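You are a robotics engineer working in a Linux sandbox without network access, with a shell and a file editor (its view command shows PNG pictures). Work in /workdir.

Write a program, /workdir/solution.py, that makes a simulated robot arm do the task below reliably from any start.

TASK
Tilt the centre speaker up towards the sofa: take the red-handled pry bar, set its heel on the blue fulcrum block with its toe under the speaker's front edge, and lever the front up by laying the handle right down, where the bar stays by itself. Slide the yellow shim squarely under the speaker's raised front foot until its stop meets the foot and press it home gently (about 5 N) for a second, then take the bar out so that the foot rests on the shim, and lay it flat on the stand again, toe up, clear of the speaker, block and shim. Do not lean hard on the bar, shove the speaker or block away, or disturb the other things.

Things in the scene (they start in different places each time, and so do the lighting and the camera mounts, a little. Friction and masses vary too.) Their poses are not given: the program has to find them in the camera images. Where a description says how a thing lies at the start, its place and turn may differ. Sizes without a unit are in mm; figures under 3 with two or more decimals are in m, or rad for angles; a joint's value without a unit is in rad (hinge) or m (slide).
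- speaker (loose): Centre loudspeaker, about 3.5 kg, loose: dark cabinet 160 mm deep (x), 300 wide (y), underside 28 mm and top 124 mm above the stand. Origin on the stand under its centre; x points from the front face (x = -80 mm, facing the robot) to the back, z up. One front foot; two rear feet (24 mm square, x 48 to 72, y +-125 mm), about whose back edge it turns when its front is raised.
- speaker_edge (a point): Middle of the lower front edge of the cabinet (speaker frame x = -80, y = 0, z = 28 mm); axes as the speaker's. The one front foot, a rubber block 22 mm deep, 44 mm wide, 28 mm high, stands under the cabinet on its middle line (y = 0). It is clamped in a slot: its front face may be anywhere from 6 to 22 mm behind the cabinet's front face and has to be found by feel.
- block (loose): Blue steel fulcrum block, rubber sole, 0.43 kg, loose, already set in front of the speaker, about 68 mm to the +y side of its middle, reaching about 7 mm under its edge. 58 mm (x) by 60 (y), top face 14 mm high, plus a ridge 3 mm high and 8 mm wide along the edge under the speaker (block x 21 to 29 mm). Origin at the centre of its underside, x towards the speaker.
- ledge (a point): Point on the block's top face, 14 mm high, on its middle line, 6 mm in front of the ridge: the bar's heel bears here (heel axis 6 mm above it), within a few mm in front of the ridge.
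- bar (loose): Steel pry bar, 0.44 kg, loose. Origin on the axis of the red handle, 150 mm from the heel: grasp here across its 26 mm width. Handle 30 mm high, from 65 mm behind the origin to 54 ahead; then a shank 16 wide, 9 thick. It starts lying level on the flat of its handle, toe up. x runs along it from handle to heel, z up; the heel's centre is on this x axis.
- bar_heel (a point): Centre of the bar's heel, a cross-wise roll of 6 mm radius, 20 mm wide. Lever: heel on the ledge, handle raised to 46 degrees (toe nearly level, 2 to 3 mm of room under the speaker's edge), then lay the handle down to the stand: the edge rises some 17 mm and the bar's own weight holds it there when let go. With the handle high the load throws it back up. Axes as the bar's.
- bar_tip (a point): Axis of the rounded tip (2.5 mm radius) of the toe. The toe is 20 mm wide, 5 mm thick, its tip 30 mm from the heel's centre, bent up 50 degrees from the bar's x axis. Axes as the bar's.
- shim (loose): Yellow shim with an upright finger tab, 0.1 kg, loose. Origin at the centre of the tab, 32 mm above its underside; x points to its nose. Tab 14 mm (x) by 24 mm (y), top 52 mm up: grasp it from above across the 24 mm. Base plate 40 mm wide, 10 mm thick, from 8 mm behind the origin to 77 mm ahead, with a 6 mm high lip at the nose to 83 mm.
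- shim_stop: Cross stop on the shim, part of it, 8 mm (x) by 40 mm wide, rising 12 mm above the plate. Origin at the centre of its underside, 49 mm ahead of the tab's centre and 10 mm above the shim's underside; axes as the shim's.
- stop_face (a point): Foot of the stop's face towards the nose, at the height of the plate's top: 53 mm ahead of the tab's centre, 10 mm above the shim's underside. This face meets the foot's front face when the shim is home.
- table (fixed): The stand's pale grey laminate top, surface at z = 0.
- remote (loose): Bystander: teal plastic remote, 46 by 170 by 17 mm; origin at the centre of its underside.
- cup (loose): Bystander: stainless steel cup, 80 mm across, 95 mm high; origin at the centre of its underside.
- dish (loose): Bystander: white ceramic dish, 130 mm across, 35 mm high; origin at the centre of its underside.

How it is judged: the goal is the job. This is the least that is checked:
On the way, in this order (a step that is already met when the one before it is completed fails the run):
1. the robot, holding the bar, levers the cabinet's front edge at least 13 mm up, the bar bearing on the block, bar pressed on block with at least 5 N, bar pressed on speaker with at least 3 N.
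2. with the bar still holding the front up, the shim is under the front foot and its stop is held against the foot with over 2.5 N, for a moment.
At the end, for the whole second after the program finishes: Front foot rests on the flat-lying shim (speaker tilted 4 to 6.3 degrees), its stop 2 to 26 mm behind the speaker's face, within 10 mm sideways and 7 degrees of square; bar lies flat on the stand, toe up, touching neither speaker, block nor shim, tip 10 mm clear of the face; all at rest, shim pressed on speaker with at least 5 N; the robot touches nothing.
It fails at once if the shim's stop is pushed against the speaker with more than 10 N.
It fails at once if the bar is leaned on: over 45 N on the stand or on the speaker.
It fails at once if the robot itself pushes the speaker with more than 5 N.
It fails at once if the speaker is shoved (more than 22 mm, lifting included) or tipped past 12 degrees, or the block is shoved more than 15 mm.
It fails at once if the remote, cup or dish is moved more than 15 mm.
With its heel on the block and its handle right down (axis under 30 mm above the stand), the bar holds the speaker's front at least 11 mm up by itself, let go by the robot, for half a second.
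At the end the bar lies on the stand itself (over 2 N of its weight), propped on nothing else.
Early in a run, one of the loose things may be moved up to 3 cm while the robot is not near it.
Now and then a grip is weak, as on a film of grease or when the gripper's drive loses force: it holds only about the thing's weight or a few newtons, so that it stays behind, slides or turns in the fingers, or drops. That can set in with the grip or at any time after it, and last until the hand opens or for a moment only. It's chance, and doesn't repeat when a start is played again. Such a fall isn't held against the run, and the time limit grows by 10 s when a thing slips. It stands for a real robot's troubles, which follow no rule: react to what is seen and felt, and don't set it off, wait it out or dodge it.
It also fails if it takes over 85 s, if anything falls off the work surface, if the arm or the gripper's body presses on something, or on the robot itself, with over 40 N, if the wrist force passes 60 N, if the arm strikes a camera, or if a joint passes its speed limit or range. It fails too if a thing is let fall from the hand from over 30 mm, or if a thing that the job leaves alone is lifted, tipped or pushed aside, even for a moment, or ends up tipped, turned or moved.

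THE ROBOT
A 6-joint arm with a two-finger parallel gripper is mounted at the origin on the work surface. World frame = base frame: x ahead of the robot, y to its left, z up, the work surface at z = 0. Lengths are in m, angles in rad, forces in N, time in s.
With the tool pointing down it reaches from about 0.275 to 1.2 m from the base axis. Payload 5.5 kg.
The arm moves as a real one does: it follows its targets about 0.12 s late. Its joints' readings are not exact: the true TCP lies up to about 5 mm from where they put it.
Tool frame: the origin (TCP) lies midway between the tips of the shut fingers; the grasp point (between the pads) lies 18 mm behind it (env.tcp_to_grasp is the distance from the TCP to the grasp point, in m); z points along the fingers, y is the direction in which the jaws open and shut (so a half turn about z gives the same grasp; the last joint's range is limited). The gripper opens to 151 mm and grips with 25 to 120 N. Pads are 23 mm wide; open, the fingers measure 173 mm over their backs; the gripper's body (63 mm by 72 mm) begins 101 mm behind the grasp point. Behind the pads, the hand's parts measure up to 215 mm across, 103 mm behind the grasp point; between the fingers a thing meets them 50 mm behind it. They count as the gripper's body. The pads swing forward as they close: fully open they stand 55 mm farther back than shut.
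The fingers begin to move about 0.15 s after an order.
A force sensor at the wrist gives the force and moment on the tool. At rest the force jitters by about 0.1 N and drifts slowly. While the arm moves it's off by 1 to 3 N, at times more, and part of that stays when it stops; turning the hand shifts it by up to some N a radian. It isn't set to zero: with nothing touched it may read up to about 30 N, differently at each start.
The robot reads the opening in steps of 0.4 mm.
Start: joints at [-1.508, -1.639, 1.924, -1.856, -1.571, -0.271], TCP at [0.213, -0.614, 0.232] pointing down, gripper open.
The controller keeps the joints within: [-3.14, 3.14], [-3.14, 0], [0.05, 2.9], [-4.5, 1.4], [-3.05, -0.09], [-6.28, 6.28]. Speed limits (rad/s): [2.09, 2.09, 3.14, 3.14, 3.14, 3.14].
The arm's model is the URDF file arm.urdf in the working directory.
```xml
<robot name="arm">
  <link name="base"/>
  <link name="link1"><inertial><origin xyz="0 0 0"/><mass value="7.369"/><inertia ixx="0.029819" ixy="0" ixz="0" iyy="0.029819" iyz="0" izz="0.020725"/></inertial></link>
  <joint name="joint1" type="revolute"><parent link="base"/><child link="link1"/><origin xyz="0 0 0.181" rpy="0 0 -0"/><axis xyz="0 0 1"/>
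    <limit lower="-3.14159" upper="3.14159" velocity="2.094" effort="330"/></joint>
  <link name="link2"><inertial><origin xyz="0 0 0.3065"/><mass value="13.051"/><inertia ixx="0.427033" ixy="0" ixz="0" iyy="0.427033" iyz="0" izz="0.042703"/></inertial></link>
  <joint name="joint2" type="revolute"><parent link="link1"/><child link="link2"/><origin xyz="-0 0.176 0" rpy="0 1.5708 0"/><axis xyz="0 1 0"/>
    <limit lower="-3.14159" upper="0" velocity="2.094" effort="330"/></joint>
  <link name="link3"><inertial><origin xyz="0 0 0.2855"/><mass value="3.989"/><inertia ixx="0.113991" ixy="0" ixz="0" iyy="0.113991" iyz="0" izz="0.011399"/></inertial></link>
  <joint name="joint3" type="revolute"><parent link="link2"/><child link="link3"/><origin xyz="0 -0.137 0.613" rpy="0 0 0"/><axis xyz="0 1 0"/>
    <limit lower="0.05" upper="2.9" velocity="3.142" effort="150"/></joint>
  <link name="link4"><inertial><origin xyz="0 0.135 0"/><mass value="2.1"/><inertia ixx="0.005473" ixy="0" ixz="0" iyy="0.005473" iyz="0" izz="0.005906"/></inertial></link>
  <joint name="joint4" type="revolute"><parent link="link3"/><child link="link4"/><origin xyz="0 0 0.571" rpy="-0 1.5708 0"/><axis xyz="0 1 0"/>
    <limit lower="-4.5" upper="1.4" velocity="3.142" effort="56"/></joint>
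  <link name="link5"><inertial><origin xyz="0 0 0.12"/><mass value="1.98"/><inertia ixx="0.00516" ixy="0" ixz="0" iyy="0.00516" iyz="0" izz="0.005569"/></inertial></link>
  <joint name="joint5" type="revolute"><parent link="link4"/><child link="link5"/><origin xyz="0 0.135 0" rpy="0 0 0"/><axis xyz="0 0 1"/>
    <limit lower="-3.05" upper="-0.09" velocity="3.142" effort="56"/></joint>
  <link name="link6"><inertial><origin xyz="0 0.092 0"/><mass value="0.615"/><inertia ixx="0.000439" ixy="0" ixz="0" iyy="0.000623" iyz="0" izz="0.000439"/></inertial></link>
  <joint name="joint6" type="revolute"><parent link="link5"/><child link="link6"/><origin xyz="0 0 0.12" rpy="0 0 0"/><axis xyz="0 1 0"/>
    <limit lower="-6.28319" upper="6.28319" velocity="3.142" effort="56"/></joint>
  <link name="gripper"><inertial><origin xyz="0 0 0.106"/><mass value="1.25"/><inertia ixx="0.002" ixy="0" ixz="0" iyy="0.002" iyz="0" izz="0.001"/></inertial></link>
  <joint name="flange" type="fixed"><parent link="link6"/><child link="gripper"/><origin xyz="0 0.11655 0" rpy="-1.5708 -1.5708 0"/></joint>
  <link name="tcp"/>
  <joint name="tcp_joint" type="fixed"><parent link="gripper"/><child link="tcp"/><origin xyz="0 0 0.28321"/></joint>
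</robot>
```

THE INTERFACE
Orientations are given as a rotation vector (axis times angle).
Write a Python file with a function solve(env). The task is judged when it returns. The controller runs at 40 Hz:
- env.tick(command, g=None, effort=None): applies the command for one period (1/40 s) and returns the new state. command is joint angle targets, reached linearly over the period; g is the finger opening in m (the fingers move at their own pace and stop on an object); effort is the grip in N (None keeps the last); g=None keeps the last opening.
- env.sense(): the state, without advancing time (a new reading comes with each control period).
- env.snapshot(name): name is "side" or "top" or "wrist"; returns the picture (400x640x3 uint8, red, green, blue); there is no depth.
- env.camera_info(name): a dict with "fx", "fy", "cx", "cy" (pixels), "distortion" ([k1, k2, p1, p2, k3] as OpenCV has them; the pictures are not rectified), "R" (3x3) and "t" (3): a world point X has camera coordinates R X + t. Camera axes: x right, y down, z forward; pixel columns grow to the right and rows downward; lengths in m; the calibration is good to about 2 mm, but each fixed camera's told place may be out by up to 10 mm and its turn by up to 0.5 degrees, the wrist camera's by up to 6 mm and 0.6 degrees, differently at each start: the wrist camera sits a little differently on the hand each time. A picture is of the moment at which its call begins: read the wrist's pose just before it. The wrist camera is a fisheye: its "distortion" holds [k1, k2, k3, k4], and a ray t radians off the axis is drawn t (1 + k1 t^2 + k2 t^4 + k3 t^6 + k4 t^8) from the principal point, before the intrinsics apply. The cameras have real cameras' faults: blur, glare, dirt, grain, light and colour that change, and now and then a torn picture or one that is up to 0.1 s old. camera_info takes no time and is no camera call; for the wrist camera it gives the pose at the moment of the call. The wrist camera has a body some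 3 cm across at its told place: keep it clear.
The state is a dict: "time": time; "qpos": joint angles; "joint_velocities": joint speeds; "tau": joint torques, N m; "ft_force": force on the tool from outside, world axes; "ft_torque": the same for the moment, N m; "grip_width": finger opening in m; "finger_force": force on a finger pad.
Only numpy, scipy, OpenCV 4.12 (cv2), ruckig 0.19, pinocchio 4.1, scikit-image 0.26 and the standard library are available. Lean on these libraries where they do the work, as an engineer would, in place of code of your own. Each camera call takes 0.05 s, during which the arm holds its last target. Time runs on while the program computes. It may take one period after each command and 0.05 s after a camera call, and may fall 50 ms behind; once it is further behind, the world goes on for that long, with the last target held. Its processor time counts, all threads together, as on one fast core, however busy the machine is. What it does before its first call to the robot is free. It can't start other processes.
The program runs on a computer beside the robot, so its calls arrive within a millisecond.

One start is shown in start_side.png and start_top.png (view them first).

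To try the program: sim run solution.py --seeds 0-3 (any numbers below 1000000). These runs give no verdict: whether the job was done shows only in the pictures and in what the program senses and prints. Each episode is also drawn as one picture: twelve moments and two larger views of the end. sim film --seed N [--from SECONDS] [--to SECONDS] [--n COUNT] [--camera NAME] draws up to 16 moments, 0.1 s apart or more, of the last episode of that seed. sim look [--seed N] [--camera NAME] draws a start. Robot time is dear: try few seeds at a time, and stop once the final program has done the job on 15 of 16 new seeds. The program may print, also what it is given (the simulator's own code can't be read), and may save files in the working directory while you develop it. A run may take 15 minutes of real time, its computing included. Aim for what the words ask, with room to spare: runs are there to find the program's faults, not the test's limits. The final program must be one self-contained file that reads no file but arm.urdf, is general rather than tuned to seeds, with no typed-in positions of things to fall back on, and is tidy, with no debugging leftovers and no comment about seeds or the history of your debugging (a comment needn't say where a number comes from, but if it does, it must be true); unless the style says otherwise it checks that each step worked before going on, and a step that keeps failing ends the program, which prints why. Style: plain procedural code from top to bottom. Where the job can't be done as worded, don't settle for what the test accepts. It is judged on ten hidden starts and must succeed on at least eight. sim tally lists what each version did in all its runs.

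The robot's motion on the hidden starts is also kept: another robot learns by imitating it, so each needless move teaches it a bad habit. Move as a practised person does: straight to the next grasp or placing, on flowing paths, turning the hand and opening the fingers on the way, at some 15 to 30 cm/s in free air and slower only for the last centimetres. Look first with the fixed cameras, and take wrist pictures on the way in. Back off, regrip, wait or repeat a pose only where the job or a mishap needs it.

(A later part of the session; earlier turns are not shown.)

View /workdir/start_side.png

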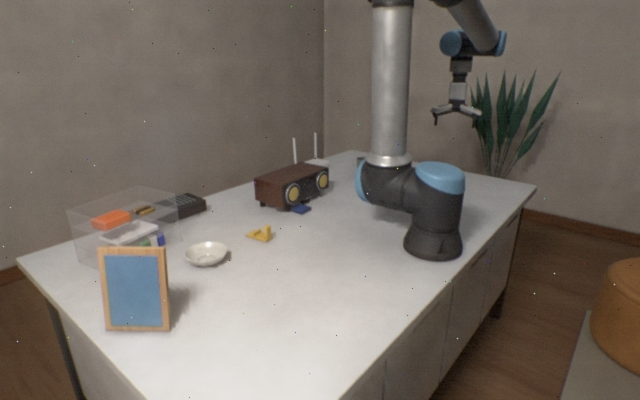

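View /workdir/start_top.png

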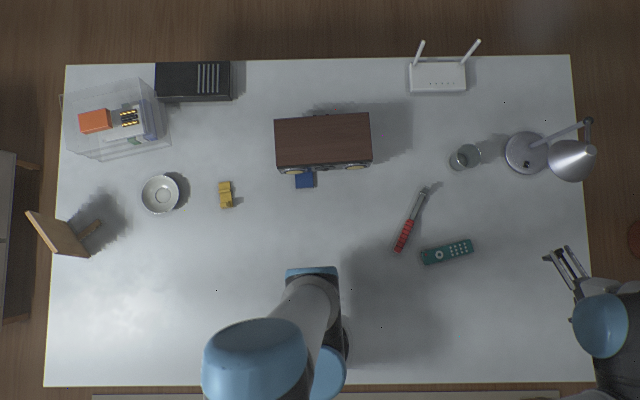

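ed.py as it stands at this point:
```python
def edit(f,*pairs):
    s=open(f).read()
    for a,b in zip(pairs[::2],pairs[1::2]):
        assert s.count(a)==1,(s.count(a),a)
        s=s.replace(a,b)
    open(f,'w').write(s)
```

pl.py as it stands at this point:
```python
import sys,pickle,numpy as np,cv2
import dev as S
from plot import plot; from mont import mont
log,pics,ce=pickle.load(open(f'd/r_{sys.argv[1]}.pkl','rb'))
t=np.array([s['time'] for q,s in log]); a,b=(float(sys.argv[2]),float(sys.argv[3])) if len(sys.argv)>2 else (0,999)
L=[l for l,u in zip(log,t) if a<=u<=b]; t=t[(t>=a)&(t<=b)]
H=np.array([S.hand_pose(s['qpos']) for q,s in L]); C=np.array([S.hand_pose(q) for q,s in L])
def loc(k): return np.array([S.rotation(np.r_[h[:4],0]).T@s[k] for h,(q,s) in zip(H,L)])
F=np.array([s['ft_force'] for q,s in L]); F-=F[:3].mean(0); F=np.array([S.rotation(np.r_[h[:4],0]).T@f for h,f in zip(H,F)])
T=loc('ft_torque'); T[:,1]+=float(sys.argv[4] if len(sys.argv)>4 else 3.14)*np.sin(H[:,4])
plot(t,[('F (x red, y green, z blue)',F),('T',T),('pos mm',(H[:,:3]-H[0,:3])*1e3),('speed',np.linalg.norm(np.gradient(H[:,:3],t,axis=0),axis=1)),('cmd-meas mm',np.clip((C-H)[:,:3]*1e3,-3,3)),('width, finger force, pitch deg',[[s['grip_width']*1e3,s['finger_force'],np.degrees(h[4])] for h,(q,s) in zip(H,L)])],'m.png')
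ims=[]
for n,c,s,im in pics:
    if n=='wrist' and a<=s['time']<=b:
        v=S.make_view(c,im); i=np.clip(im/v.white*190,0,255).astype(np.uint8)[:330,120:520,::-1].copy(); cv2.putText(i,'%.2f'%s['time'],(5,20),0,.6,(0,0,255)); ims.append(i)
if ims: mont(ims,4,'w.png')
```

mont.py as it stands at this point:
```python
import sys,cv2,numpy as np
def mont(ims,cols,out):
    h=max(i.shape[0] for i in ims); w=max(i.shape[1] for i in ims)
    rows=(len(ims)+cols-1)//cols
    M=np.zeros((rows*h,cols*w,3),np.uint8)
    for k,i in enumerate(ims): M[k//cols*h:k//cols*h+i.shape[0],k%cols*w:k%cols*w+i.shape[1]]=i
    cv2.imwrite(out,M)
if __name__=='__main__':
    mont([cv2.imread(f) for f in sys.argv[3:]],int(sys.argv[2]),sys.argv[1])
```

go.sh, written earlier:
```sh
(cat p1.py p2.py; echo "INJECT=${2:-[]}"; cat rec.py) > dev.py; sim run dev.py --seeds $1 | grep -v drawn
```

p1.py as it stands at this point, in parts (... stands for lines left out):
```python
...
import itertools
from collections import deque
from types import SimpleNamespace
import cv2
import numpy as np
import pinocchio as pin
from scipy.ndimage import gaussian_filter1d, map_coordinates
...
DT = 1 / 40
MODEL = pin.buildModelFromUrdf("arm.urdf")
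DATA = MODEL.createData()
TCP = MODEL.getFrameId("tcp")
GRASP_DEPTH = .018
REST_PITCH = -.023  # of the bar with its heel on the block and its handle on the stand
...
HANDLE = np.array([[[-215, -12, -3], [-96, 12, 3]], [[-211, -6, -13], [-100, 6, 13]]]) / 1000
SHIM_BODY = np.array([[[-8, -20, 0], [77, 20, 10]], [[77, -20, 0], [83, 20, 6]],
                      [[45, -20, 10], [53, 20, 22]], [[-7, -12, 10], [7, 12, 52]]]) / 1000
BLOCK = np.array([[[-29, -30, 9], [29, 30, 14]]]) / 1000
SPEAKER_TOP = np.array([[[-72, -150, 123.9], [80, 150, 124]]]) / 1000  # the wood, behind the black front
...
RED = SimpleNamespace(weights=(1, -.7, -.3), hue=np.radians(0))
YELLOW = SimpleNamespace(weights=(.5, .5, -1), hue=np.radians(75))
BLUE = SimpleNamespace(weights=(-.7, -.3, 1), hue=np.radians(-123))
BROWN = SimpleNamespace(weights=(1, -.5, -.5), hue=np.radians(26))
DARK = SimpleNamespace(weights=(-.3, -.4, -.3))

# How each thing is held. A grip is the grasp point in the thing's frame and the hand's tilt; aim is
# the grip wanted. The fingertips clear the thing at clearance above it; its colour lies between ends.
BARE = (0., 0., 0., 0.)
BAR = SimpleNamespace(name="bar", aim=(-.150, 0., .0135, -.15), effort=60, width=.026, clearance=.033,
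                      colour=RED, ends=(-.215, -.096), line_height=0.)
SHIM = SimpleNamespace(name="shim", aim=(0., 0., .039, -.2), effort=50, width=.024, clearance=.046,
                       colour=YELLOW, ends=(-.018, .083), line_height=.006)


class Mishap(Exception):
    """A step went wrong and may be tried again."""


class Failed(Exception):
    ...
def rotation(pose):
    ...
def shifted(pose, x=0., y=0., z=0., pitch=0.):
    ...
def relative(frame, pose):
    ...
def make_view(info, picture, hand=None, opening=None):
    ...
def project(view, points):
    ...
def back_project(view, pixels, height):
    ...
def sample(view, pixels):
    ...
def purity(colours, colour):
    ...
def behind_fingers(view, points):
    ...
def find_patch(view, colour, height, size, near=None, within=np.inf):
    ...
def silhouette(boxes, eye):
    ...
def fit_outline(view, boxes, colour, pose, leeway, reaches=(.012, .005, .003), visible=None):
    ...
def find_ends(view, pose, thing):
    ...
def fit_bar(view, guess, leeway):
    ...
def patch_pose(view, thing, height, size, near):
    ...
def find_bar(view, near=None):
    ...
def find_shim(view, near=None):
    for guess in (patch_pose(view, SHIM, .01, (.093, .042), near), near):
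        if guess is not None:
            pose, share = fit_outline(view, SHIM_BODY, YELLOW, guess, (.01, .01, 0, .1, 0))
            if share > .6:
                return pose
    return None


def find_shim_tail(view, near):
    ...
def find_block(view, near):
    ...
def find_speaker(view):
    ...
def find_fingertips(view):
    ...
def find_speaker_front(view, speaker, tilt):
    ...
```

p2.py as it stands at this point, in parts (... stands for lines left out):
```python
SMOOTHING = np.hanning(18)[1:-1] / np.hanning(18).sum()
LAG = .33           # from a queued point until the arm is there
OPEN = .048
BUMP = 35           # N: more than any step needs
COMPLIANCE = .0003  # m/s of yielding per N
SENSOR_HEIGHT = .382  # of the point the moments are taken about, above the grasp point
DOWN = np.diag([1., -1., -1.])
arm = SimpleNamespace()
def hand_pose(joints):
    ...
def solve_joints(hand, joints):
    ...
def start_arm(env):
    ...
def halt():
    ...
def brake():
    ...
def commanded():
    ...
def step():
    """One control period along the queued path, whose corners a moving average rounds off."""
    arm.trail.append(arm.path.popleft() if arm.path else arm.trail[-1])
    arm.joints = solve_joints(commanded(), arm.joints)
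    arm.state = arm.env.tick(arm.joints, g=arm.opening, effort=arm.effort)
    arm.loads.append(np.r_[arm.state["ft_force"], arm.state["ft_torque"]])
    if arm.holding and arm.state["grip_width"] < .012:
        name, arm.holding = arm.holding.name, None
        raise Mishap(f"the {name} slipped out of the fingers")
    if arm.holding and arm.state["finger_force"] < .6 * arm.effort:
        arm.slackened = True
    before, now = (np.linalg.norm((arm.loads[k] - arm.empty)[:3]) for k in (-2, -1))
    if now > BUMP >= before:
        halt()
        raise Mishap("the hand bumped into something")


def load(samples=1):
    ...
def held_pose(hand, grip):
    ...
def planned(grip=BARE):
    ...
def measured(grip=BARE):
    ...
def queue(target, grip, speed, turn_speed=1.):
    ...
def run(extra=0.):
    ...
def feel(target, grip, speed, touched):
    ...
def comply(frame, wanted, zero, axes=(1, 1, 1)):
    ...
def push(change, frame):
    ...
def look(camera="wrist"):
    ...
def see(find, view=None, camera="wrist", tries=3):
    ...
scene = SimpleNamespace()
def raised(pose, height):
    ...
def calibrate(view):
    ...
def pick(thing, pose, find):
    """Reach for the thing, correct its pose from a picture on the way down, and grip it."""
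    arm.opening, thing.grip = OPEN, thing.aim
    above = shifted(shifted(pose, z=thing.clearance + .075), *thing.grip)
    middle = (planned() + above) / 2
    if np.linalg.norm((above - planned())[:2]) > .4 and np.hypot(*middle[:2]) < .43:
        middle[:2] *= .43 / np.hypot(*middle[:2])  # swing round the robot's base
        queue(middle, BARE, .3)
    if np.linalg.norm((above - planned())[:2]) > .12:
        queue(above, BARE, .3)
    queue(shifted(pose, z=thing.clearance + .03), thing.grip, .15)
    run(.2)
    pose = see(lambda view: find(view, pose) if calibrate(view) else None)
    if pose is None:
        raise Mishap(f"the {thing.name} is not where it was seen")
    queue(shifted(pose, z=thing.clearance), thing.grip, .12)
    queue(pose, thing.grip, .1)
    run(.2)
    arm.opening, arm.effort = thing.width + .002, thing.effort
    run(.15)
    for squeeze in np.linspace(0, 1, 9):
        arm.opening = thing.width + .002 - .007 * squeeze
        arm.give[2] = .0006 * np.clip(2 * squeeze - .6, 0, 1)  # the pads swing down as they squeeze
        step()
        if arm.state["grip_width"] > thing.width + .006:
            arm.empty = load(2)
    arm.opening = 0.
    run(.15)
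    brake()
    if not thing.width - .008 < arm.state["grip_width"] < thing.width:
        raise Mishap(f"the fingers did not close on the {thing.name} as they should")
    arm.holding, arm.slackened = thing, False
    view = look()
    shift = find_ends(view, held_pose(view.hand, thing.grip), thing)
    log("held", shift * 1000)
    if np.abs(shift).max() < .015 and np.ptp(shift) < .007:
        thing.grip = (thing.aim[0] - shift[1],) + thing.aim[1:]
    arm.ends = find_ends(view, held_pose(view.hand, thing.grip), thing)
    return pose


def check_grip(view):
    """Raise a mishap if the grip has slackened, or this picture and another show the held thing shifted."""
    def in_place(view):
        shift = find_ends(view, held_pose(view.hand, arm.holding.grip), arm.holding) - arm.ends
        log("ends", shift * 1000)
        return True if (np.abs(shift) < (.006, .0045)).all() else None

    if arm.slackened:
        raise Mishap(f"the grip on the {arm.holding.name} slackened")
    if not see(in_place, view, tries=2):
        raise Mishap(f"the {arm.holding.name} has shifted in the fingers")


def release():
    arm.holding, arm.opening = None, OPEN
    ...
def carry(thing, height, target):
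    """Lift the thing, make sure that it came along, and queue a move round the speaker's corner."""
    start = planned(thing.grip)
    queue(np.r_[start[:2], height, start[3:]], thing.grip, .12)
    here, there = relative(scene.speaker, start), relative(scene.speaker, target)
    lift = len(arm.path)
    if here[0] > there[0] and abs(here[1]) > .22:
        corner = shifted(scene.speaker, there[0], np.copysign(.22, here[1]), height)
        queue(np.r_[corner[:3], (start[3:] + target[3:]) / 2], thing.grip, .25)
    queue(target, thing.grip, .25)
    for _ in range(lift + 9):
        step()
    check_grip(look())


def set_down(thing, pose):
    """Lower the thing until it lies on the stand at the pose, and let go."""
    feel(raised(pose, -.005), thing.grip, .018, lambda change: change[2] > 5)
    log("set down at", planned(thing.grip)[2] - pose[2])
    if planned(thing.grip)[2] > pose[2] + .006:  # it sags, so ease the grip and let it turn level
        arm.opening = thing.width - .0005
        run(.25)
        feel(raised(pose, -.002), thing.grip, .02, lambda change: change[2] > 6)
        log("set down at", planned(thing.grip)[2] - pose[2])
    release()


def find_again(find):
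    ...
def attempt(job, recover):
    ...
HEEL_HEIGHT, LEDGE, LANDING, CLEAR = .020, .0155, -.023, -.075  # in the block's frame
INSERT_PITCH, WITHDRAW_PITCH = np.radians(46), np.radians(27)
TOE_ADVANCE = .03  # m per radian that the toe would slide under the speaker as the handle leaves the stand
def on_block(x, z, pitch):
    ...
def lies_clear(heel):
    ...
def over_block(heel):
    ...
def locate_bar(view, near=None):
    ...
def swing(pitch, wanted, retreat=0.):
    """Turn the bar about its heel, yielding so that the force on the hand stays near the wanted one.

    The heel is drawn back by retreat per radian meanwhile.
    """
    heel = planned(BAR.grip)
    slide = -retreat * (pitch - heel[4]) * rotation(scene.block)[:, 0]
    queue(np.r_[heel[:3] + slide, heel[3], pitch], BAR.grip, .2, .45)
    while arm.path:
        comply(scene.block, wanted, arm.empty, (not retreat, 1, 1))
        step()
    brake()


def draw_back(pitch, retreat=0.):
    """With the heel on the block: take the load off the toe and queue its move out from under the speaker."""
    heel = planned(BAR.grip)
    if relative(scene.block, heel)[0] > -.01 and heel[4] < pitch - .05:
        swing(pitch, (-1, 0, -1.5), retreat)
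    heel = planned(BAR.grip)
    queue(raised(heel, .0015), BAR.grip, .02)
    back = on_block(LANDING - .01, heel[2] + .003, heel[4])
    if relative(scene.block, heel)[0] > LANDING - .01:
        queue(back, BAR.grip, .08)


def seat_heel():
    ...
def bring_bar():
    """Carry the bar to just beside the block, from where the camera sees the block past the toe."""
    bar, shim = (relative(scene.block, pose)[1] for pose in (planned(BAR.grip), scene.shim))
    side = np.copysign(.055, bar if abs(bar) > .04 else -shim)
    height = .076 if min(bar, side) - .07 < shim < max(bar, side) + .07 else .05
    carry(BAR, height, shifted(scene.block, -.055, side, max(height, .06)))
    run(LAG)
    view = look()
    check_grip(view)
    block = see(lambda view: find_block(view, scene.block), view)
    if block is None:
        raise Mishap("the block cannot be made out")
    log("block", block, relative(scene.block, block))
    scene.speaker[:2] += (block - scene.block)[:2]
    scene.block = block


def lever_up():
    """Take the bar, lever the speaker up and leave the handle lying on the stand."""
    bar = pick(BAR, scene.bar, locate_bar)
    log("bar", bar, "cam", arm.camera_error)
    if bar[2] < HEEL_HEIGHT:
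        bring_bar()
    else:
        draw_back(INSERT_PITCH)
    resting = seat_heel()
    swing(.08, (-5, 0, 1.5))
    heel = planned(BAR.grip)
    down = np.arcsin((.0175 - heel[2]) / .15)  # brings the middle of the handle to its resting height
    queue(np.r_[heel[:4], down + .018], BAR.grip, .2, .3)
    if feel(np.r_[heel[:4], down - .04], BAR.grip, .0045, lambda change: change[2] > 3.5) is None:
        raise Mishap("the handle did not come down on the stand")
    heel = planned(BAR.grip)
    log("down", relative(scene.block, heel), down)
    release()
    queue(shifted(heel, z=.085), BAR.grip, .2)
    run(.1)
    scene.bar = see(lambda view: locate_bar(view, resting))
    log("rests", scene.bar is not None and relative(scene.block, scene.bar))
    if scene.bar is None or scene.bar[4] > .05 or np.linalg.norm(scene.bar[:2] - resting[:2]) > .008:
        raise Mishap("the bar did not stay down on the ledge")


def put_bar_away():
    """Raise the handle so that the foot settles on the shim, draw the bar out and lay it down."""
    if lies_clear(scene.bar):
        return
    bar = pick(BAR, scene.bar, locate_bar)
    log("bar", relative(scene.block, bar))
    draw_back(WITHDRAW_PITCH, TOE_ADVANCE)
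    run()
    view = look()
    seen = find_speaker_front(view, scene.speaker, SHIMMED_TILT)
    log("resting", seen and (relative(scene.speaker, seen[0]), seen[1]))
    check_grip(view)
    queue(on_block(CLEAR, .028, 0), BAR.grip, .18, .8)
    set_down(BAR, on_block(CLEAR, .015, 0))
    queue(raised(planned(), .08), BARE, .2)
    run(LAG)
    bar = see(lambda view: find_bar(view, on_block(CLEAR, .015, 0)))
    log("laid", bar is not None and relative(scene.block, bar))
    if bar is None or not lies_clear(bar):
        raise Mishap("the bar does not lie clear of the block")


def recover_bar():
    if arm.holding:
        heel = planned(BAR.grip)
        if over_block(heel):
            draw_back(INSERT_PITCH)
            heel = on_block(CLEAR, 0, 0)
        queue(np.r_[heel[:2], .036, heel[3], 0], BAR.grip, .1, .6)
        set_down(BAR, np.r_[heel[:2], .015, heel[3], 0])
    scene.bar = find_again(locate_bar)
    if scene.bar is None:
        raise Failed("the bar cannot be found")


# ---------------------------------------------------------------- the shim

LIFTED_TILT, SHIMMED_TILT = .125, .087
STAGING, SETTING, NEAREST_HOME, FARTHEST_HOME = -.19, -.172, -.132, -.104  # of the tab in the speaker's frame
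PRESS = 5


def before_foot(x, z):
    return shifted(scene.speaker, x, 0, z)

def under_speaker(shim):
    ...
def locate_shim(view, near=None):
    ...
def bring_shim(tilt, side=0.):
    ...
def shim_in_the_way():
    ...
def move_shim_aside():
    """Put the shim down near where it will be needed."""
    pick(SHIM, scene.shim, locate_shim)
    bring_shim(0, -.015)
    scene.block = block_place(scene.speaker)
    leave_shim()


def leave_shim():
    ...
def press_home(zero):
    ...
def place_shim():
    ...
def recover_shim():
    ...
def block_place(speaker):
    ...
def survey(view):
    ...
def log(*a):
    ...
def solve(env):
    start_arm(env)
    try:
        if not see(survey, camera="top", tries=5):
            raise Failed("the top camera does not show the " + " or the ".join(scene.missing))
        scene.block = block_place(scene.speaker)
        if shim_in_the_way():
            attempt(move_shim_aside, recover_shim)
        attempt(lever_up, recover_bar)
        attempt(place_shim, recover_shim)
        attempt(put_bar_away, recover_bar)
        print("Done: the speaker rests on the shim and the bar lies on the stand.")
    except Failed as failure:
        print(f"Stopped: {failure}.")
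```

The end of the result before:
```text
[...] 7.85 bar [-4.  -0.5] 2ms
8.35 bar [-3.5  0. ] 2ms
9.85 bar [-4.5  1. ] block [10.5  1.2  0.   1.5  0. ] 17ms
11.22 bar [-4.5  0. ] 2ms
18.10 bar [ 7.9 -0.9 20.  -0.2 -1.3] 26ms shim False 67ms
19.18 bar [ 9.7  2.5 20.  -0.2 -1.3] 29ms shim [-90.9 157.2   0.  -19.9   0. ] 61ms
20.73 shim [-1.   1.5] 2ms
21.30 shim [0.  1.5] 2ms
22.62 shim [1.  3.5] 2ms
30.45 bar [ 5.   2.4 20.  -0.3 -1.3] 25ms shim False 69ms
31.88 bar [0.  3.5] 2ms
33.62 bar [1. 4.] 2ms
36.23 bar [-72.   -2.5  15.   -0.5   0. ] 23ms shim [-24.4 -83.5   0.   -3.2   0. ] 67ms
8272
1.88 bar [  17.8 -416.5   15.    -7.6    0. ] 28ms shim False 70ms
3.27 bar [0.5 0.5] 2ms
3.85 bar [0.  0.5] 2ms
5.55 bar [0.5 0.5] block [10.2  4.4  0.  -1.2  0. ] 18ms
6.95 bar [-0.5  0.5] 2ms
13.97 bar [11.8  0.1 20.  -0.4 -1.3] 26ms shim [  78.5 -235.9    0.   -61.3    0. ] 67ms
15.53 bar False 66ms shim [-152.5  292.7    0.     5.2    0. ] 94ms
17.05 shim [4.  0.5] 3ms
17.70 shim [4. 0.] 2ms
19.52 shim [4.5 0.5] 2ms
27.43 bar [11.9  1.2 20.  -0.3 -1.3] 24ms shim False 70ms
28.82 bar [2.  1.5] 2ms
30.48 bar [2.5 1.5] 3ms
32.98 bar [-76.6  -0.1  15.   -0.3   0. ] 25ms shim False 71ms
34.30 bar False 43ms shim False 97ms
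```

```bash
cd /workdir; python3 - <<'E'
from ed import edit
edit('p1.py',"            if share > .6:\n                return pose","            if share > .6 and not (view.on_wrist and abs(find_ends(view, pose, SHIM)[1]) > .007):\n                return pose")
edit('p2.py','''    log("resting", seen and (relative(scene.speaker, seen[0]), seen[1]))
''','''    log("resting", seen and (relative(scene.speaker, seen[0]), seen[1] - scene.top_height))
    scene.sunk = seen is not None and seen[1] < scene.top_height - .009
''','''        print("Done''','''        if scene.sunk:
            raise Failed("the speaker's front did not stay up on the shim")
        print("Done''',"        scene.block = block_place(scene.speaker)\n        if","        scene.block, scene.sunk = block_place(scene.speaker), False\n        if")
E
bash go.sh 7 | grep -v ends; bash go.sh 6 "[(1,.8,.5,.008),(3,.9,.5,.008),(5,1.8,.5,.008)]" | grep -v ends; bash go.sh 139 "[(2,5.2,.5,.008),(4,3.6,.5,.008),(6,.7,.5,.008)]" | grep -v ends
```

```text
seed 7: ran (40.08 s)
  peaks (forces smoothed over 0.04 s; joint_speed as a share of its limit): {'wrist_N': 18.8, 'joint_speed': 0.43}
  printed:
      5.10 held [1.5 0.5]
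      6.80 speaker [0.0076 0.0074 0.     0.0074 0.    ] -0.0008573380606912264
      8.10 touch [-0.1901 -0.015   0.0009  0.      0.0001]
      11.65 held [-1.5  2.5]
      11.65 bar [ 0.6505 -0.2314  0.015  -0.2515  0.    ] cam [-0.0013  0.0006  0.0003]
      14.18 block [ 0.6353  0.1773  0.     -0.0595  0.    ] [-0.0013  0.0085  0.      0.0344  0.    ]
      16.52 touch [-0.0232 -0.      0.0219  0.      0.8033]
      18.32 ridge [0.0127 0.     0.0226 0.     0.8032]
      21.00 down [ 0.0117  0.0001  0.0213  0.0002 -0.0269] -0.03540009260127089
      21.80 rests [ 0.0099  0.0007  0.02   -0.0023 -0.023 ]
      24.27 held [-2.5 -1.5]
      24.27 shim [ 0.5432  0.0904  0.     -0.1006  0.    ]
      25.07 speaker [-0.0067 -0.0049  0.      0.0427  0.    ] 8.791093812416176e-05
      26.50 touch [-0.1721  0.      0.0007  0.      0.0002]
      28.20 stop [-0.13   -0.      0.0012 -0.      0.0003]
      30.25 pressed [0.0009 0.0001 0.0003 0.     0.    ]
      33.23 held [-1.5  1.5]
      33.23 bar [ 0.0095  0.0011  0.02   -0.0008 -0.023 ]
      34.85 resting (array([-0.0027, -0.0025,  0.    , -0.0122,  0.    ]), np.float64(-0.002933991182269931))
      36.48 set down at 0.0006553964206060144
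      37.45 laid [-0.0775  0.0013  0.015   0.0028  0.    ]
    Done: the speaker rests on the shim and the bar lies on the stand.
    END 37.5s stop behind face 5.4 side 3.8 yaw 1.8 deg (fit 0.83) top dz -2.0; speaker moved since [-0.0025 -0.003  -0.0064]
    d/r_0374.pkl
1 run
seed 6: ran (26.87 s)
  peaks (forces smoothed over 0.04 s; joint_speed as a share of its limit): {'wrist_N': 20.31, 'joint_speed': 0.42}
  printed:
      5.33 held [-4.5  1.5]
      5.33 bar [0.5102 0.3946 0.015  0.3455 0.    ] cam [-0.0021 -0.0024  0.0003]
    7.0 s: the bar slipped out of the fingers
    11.5 s: the fingers did not close on the bar as they should
    15.5 s: the fingers did not close on the bar as they should
    19.6 s: the fingers did not close on the bar as they should
    23.6 s: the fingers did not close on the bar as they should
    Stopped: lever_up keeps failing: the fingers did not close on the bar as they should.
    Traceback (most recent call last):
      File "/workdir/dev.py", line 956, in solve
        r = relative(sp[0], sh[0])
                     ~~^^^
    TypeError: 'NoneType' object is not subscriptable
    
    d/r_2373.pkl
1 run
seed 139: ran (45.6 s)
  peaks (forces smoothed over 0.04 s; joint_speed as a share of its limit): {'wrist_N': 39.01, 'joint_speed': 0.39}
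  printed:
      5.10 held [0. 0.]
      6.78 speaker [-0.0011  0.0084  0.      0.0024  0.    ] -0.005683724388938318
      8.12 touch [-0.19   -0.015   0.0007 -0.      0.0001]
      11.47 held [-2.   1.5]
      11.47 bar [ 0.6566 -0.1531  0.015   0.0028  0.    ] cam [-0.0038 -0.0002  0.0008]
      13.57 block [ 0.6069  0.1724  0.     -0.2609  0.    ] [-0.0177  0.0347  0.     -0.1012  0.    ]
    14.3 s: the hand bumped into something
      16.40 set down at 0.0026357468817286983
      20.48 held [-2.  2.]
      20.48 bar [ 0.5543  0.1097  0.015  -0.3228  0.    ] cam [-0.0038 -0.0002  0.0008]
      21.65 block [ 0.6062  0.1713  0.     -0.2713  0.    ] [-0.0003 -0.0012  0.     -0.0105  0.    ]
    22.4 s: the hand bumped into something
      24.25 set down at 0.007702454116930636
      25.02 set down at 0.0025623491274097757
      29.07 held [-6. -2.]
      29.07 bar [ 0.523   0.1621  0.015  -0.4657  0.    ] cam [-0.0038 -0.0002  0.0008]
    29.9 s: the hand bumped into something
      30.93 set down at 0.009783041225199456
      31.68 set down at 0.005731835449487452
      35.73 held [-2.  2.]
      35.73 bar [ 0.5196  0.1712  0.015  -0.5558  0.    ] cam [-0.0038 -0.0002  0.0008]
    36.5 s: the hand bumped into something
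      37.90 set down at 0.003127674072312993
      41.98 held [-2.   1.5]
      41.98 bar [ 0.5158  0.1698  0.015  -0.6528  0.    ] cam [-0.0038 -0.0002  0.0008]
    42.9 s: the hand bumped into something
    Stopped: lever_up keeps failing: the hand bumped into something.
    Traceback (most recent call last):
      File "/workdir/dev.py", line 956, in solve
        r = relative(sp[0], sh[0])
                     ~~^^^
    TypeError: 'NoneType' object is not subscriptable
    
    d/r_4114.pkl
1 run
```

```bash
cd /workdir; python3 pl.py 2373 7.5 13 3.29; cp w.png w2.png; python3 pl.py 4114 0 23 3.29; python3 mont.py w3.png 1 w.png w2.png
```

View /workdir/w3.png

View /workdir/m.png

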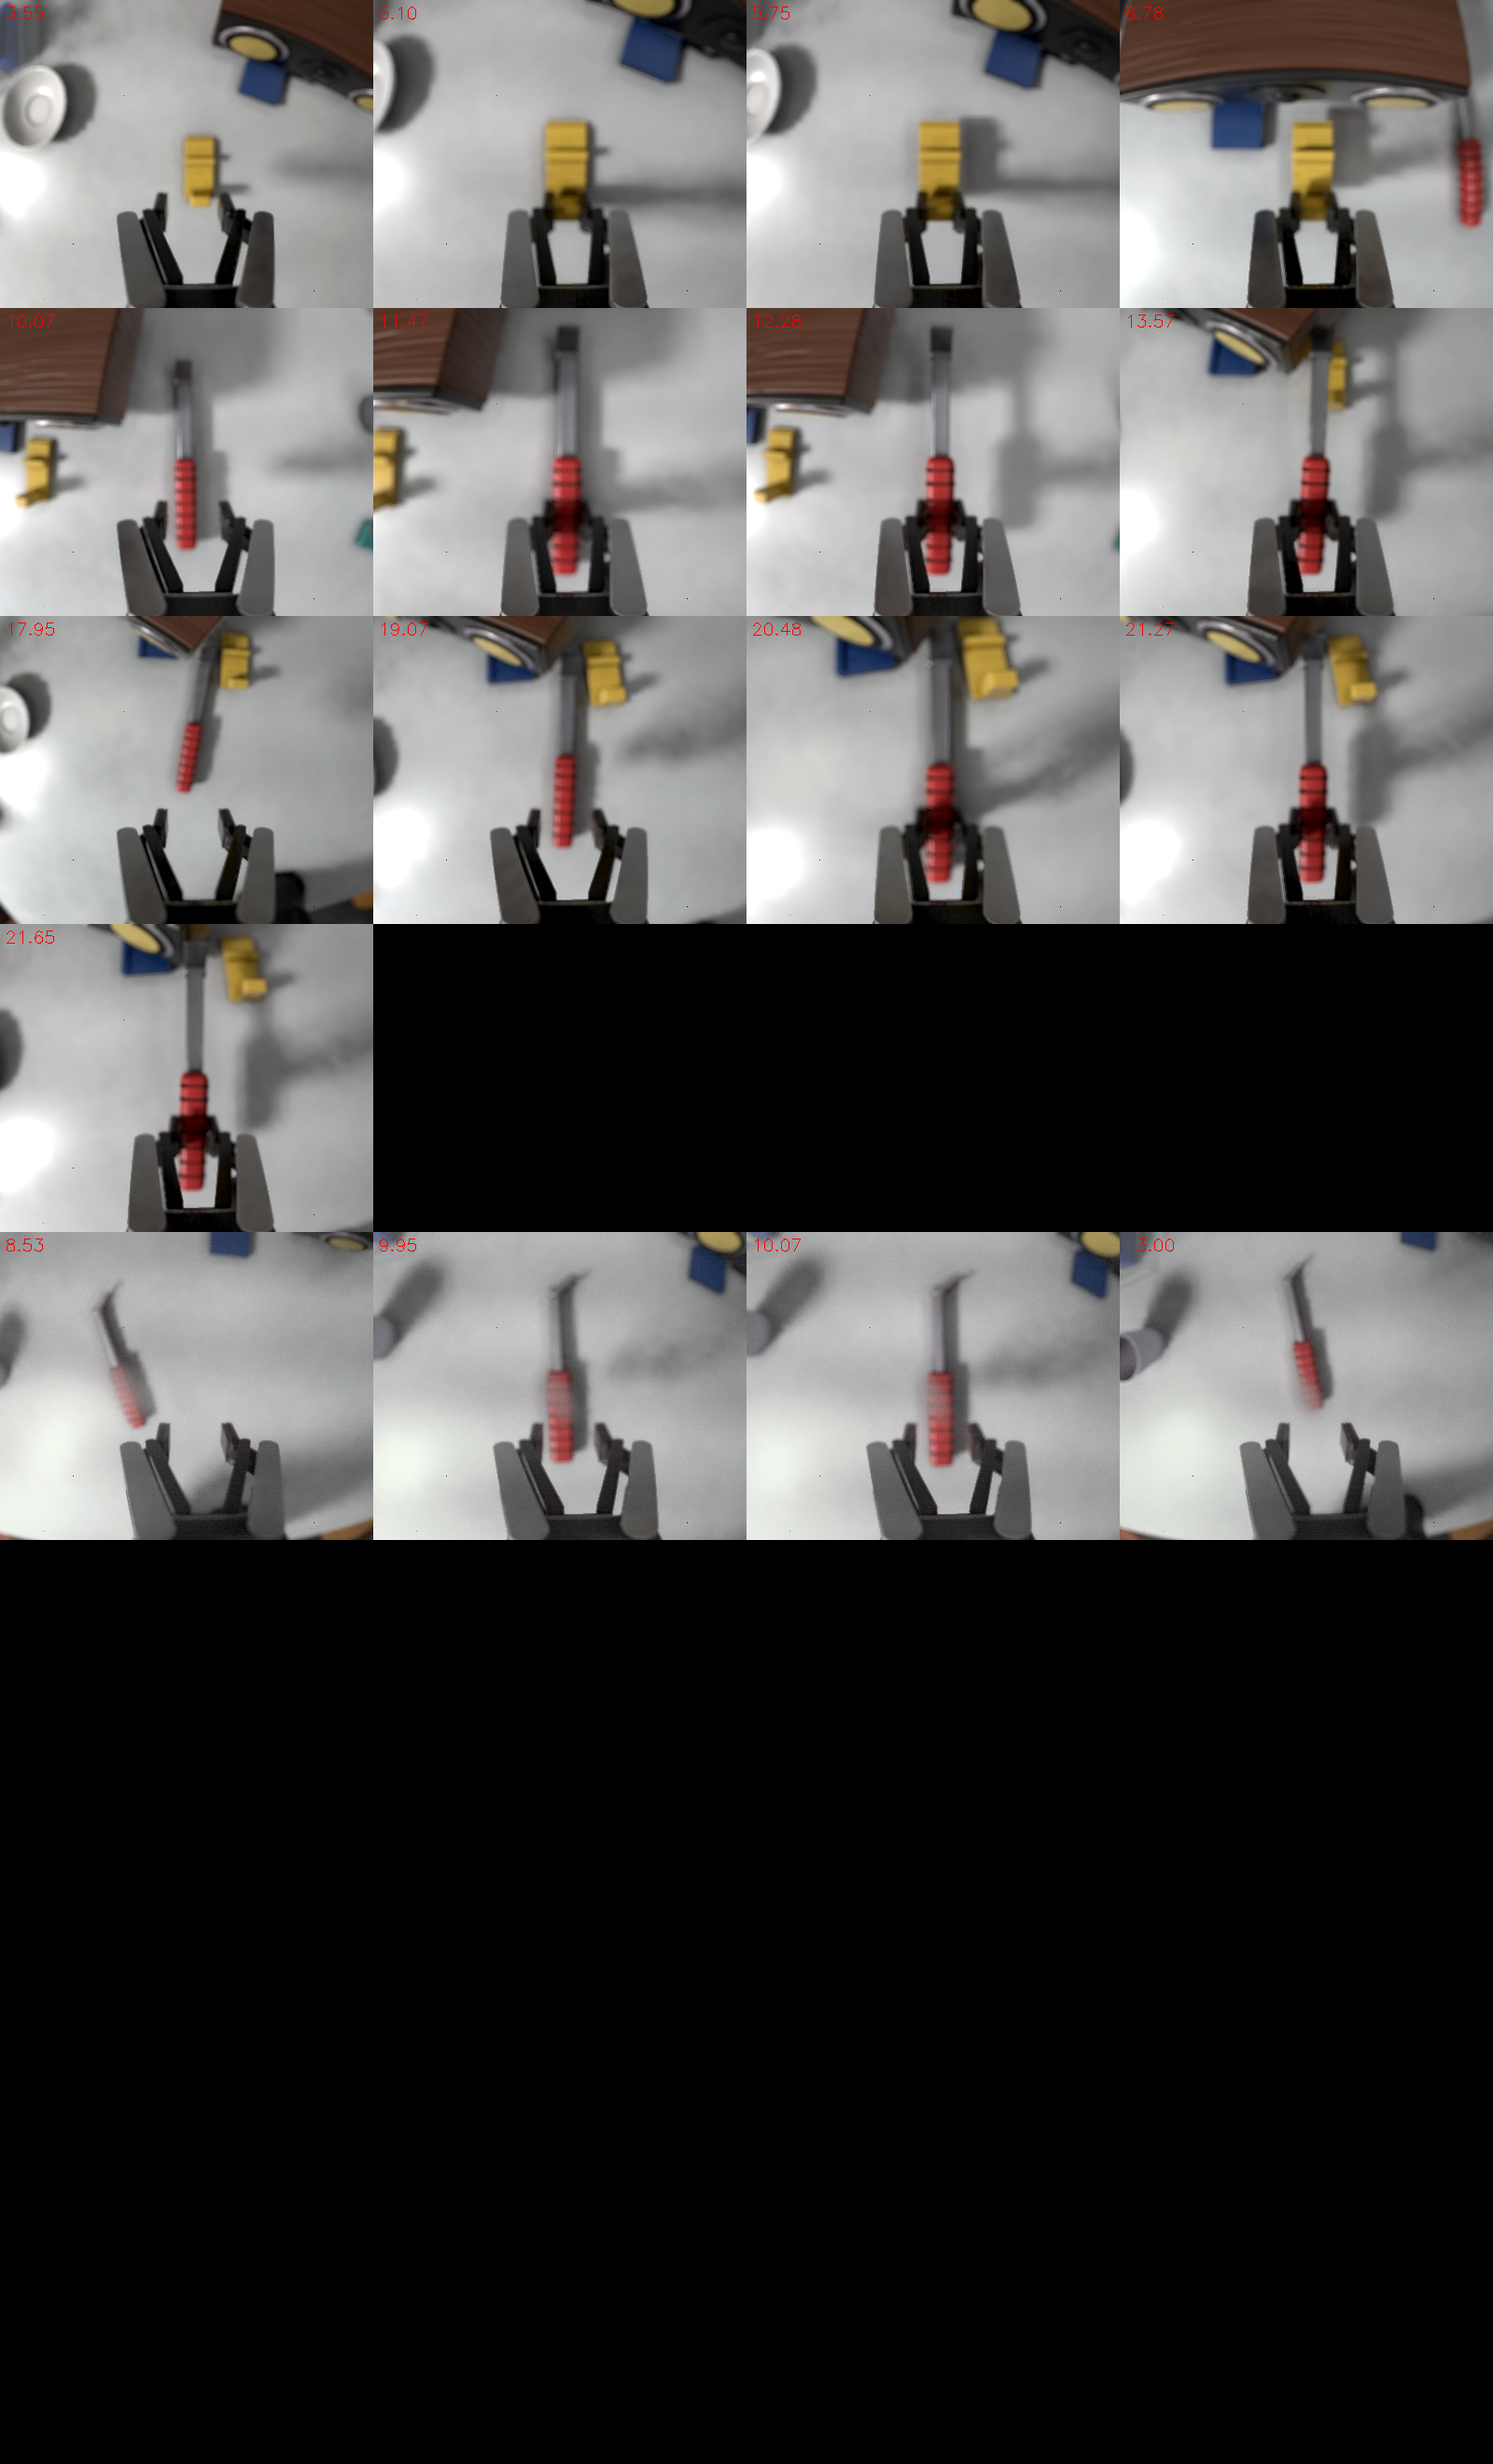

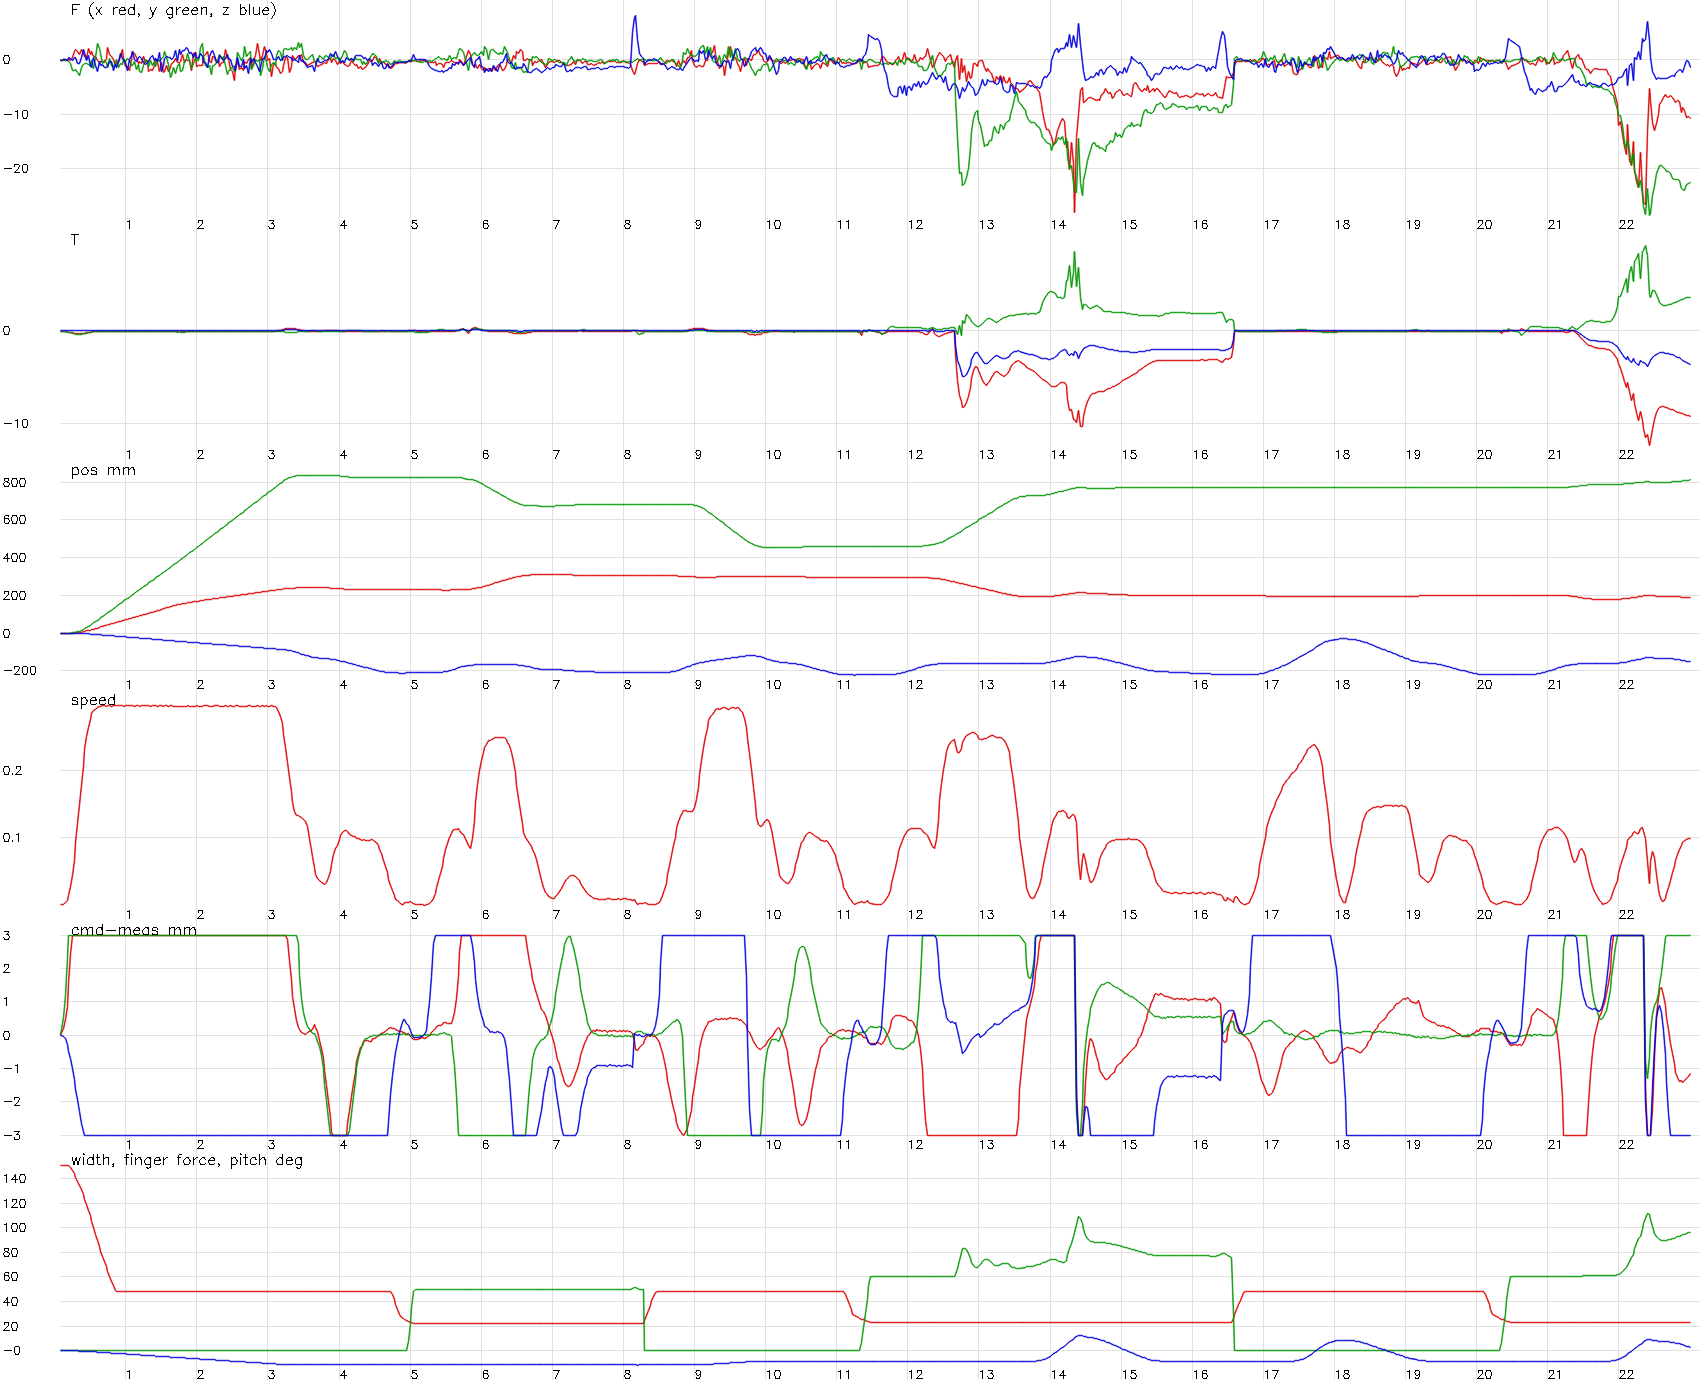

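```bash
cd /workdir; python3 - <<'E'
from ed import edit
edit('p1.py',"ends=(-.215, -.096), line_height=0.)","ends=(-.215, -.096), line_height=0., front=.022)","ends=(-.018, .083), line_height=.006)","ends=(-.018, .083), line_height=.006, front=.083)")
edit('p2.py','''    if here[0] > there[0] and abs(here[1]) > .22:
        corner = shifted(scene.speaker, there[0], np.copysign(.22, here[1]), height)
        queue(np.r_[corner[:3], (start[3:] + target[3:]) / 2], thing.grip, .25)
''','''    if here[0] > max(there[0], -.11 - thing.front):
        corner = shifted(scene.speaker, there[0], np.clip(here[1], -.24, .24), height)
        turned = np.clip((abs(here[1]) - .24) / abs(here[1] - there[1]), 0, 1)
        queue(np.r_[corner[:3], start[3:] + turned * (target - start)[3:]], thing.grip, .25)
''',
'''    if arm.holding and arm.state["finger_force"] < .6 * arm.effort:
        arm.slackened = True
''','''    if arm.holding and arm.needs_firm_grip and arm.state["finger_force"] < .6 * arm.effort:
        raise Mishap(f"the grip on the {arm.holding.name} slackened")
''',"arm.holding, arm.slackened = thing, False","arm.holding, arm.needs_firm_grip = thing, True",
'''    if arm.slackened:
        raise Mishap(f"the grip on the {arm.holding.name} slackened")
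''','',"if the grip has slackened, or this picture and another show the held thing shifted.","if this picture and another show the held thing shifted in the fingers.",
"                brake()\n                recover()","                arm.needs_firm_grip = False\n                brake()\n                recover()",
'''    heel = planned(BAR.grip)
    slide =''','''    arm.needs_firm_grip = False  # the block carries the heel, and the bar may turn in the fingers
    heel = planned(BAR.grip)
    slide =''',
"    check_grip(view)\n    queue(on_block(CLEAR, .028","    arm.needs_firm_grip = True\n    check_grip(view)\n    queue(on_block(CLEAR, .028",
"        draw_back(INSERT_PITCH)\n    resting","        draw_back(INSERT_PITCH)\n        arm.needs_firm_grip = True\n    resting",
"        arm.opening = thing.width - .0005\n","        arm.opening, arm.needs_firm_grip = thing.width - .0005, False\n",
"-.172, -.132, -.104","-.172, -.136, -.104")
edit('rec.py',"        r = relative(sp[0], sh[0])\n","        r = relative(sp[0], sh[0]); b = find_block(v, scene.block); print('block moved', b is not None and relative(scene.block, b)[[0, 1, 3]])\n")
E
cat > brief.sh <<'E'
grep -E "^seed|peaks| s: |Stopped|END|Error|d/r_|ridge|stop \[|block moved" | sed -E 's/\(forces smoothed.*limit\)//' 
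E
bash go.sh 139 > o.txt; for s in 143 100 117 116 126; do bash go.sh $s >> o.txt; done; bash brief.sh < o.txt
```

```text
seed 139: ran (41.68 s)
  peaks : {'wrist_N': 19.2, 'joint_speed': 0.41}
      18.10 ridge [ 0.0117 -0.      0.0226 -0.      0.8034]
      29.75 stop [-0.124  -0.      0.0011 -0.      0.0003]
    block moved [-0.0083 -0.0015 -0.0052]
    END 39.0s stop behind face 9.6 side 1.9 yaw -1.2 deg (fit 0.97) top dz 0.1; speaker moved since [-0.0017 -0.0002 -0.002 ]
    d/r_4114.pkl
seed 143: ran (42.35 s)
  peaks : {'wrist_N': 18.98, 'joint_speed': 0.34}
      9.75 ridge [0.0144 0.     0.0229 0.     0.8033]
    16.4 s: the grip on the shim slackened
      30.32 stop [-0.1216  0.0001  0.0011  0.      0.0003]
    block moved [-0.0056 -0.0016  0.0042]
    END 39.7s stop behind face 13.9 side 0.0 yaw -2.2 deg (fit 0.97) top dz -6.3; speaker moved since [-0.0012  0.0007 -0.0006]
    d/r_8699.pkl
seed 100: ran (36.95 s)
  peaks : {'wrist_N': 18.89, 'joint_speed': 0.38}
      10.75 ridge [0.0135 0.0001 0.0226 0.0001 0.8033]
      25.15 stop [-0.1194 -0.      0.0008 -0.0001  0.0002]
    block moved [-0.0069  0.002  -0.0283]
    END 34.4s stop behind face 14.9 side -0.2 yaw -0.3 deg (fit 0.97) top dz -0.9; speaker moved since [-0.0005 -0.     -0.0042]
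    d/r_9975.pkl
seed 117: ran (42.3 s)
  peaks : {'wrist_N': 35.87, 'joint_speed': 0.44}
      10.50 ridge [ 0.0141  0.      0.024  -0.      0.8032]
    16.8 s: the hand bumped into something
      30.52 stop [-0.1129  0.0001  0.0004  0.      0.0003]
    block moved [-0.0042 -0.0023 -0.0022]
    END 39.7s stop behind face 23.3 side 0.7 yaw -1.2 deg (fit 0.96) top dz -5.5; speaker moved since [ 0.0006  0.0008 -0.0009]
    d/r_6954.pkl
seed 116: ran (41.84 s, 0.07 s of it while the program computed)
  peaks : {'wrist_N': 17.38, 'joint_speed': 0.59}
    3.5 s: the grip on the bar slackened
      14.94 ridge [0.0114 0.0001 0.0218 0.0001 0.8032]
      28.39 stop [-0.1222  0.0001  0.0016 -0.0001  0.0002]
    34.8 s: the bar has shifted in the fingers
    block moved [-0.0045 -0.0115  0.0042]
    END 39.1s stop behind face 14.4 side 0.2 yaw -0.7 deg (fit 1.00) top dz -0.8; speaker moved since [ 0.0002  0.     -0.0068]
    d/r_4931.pkl
seed 126: ran (36.48 s)
  peaks : {'wrist_N': 15.5, 'joint_speed': 0.42}
      10.22 ridge [0.0092 0.0001 0.0233 0.0001 0.8031]
      25.02 stop [-0.1212  0.0001  0.001   0.0001  0.0002]
    block moved [-0.008   0.0073 -0.059 ]
    END 33.9s stop behind face 12.6 side 0.5 yaw 0.9 deg (fit 0.98) top dz -0.7; speaker moved since [ 0.0002  0.0001 -0.0041]
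    d/r_5100.pkl
```

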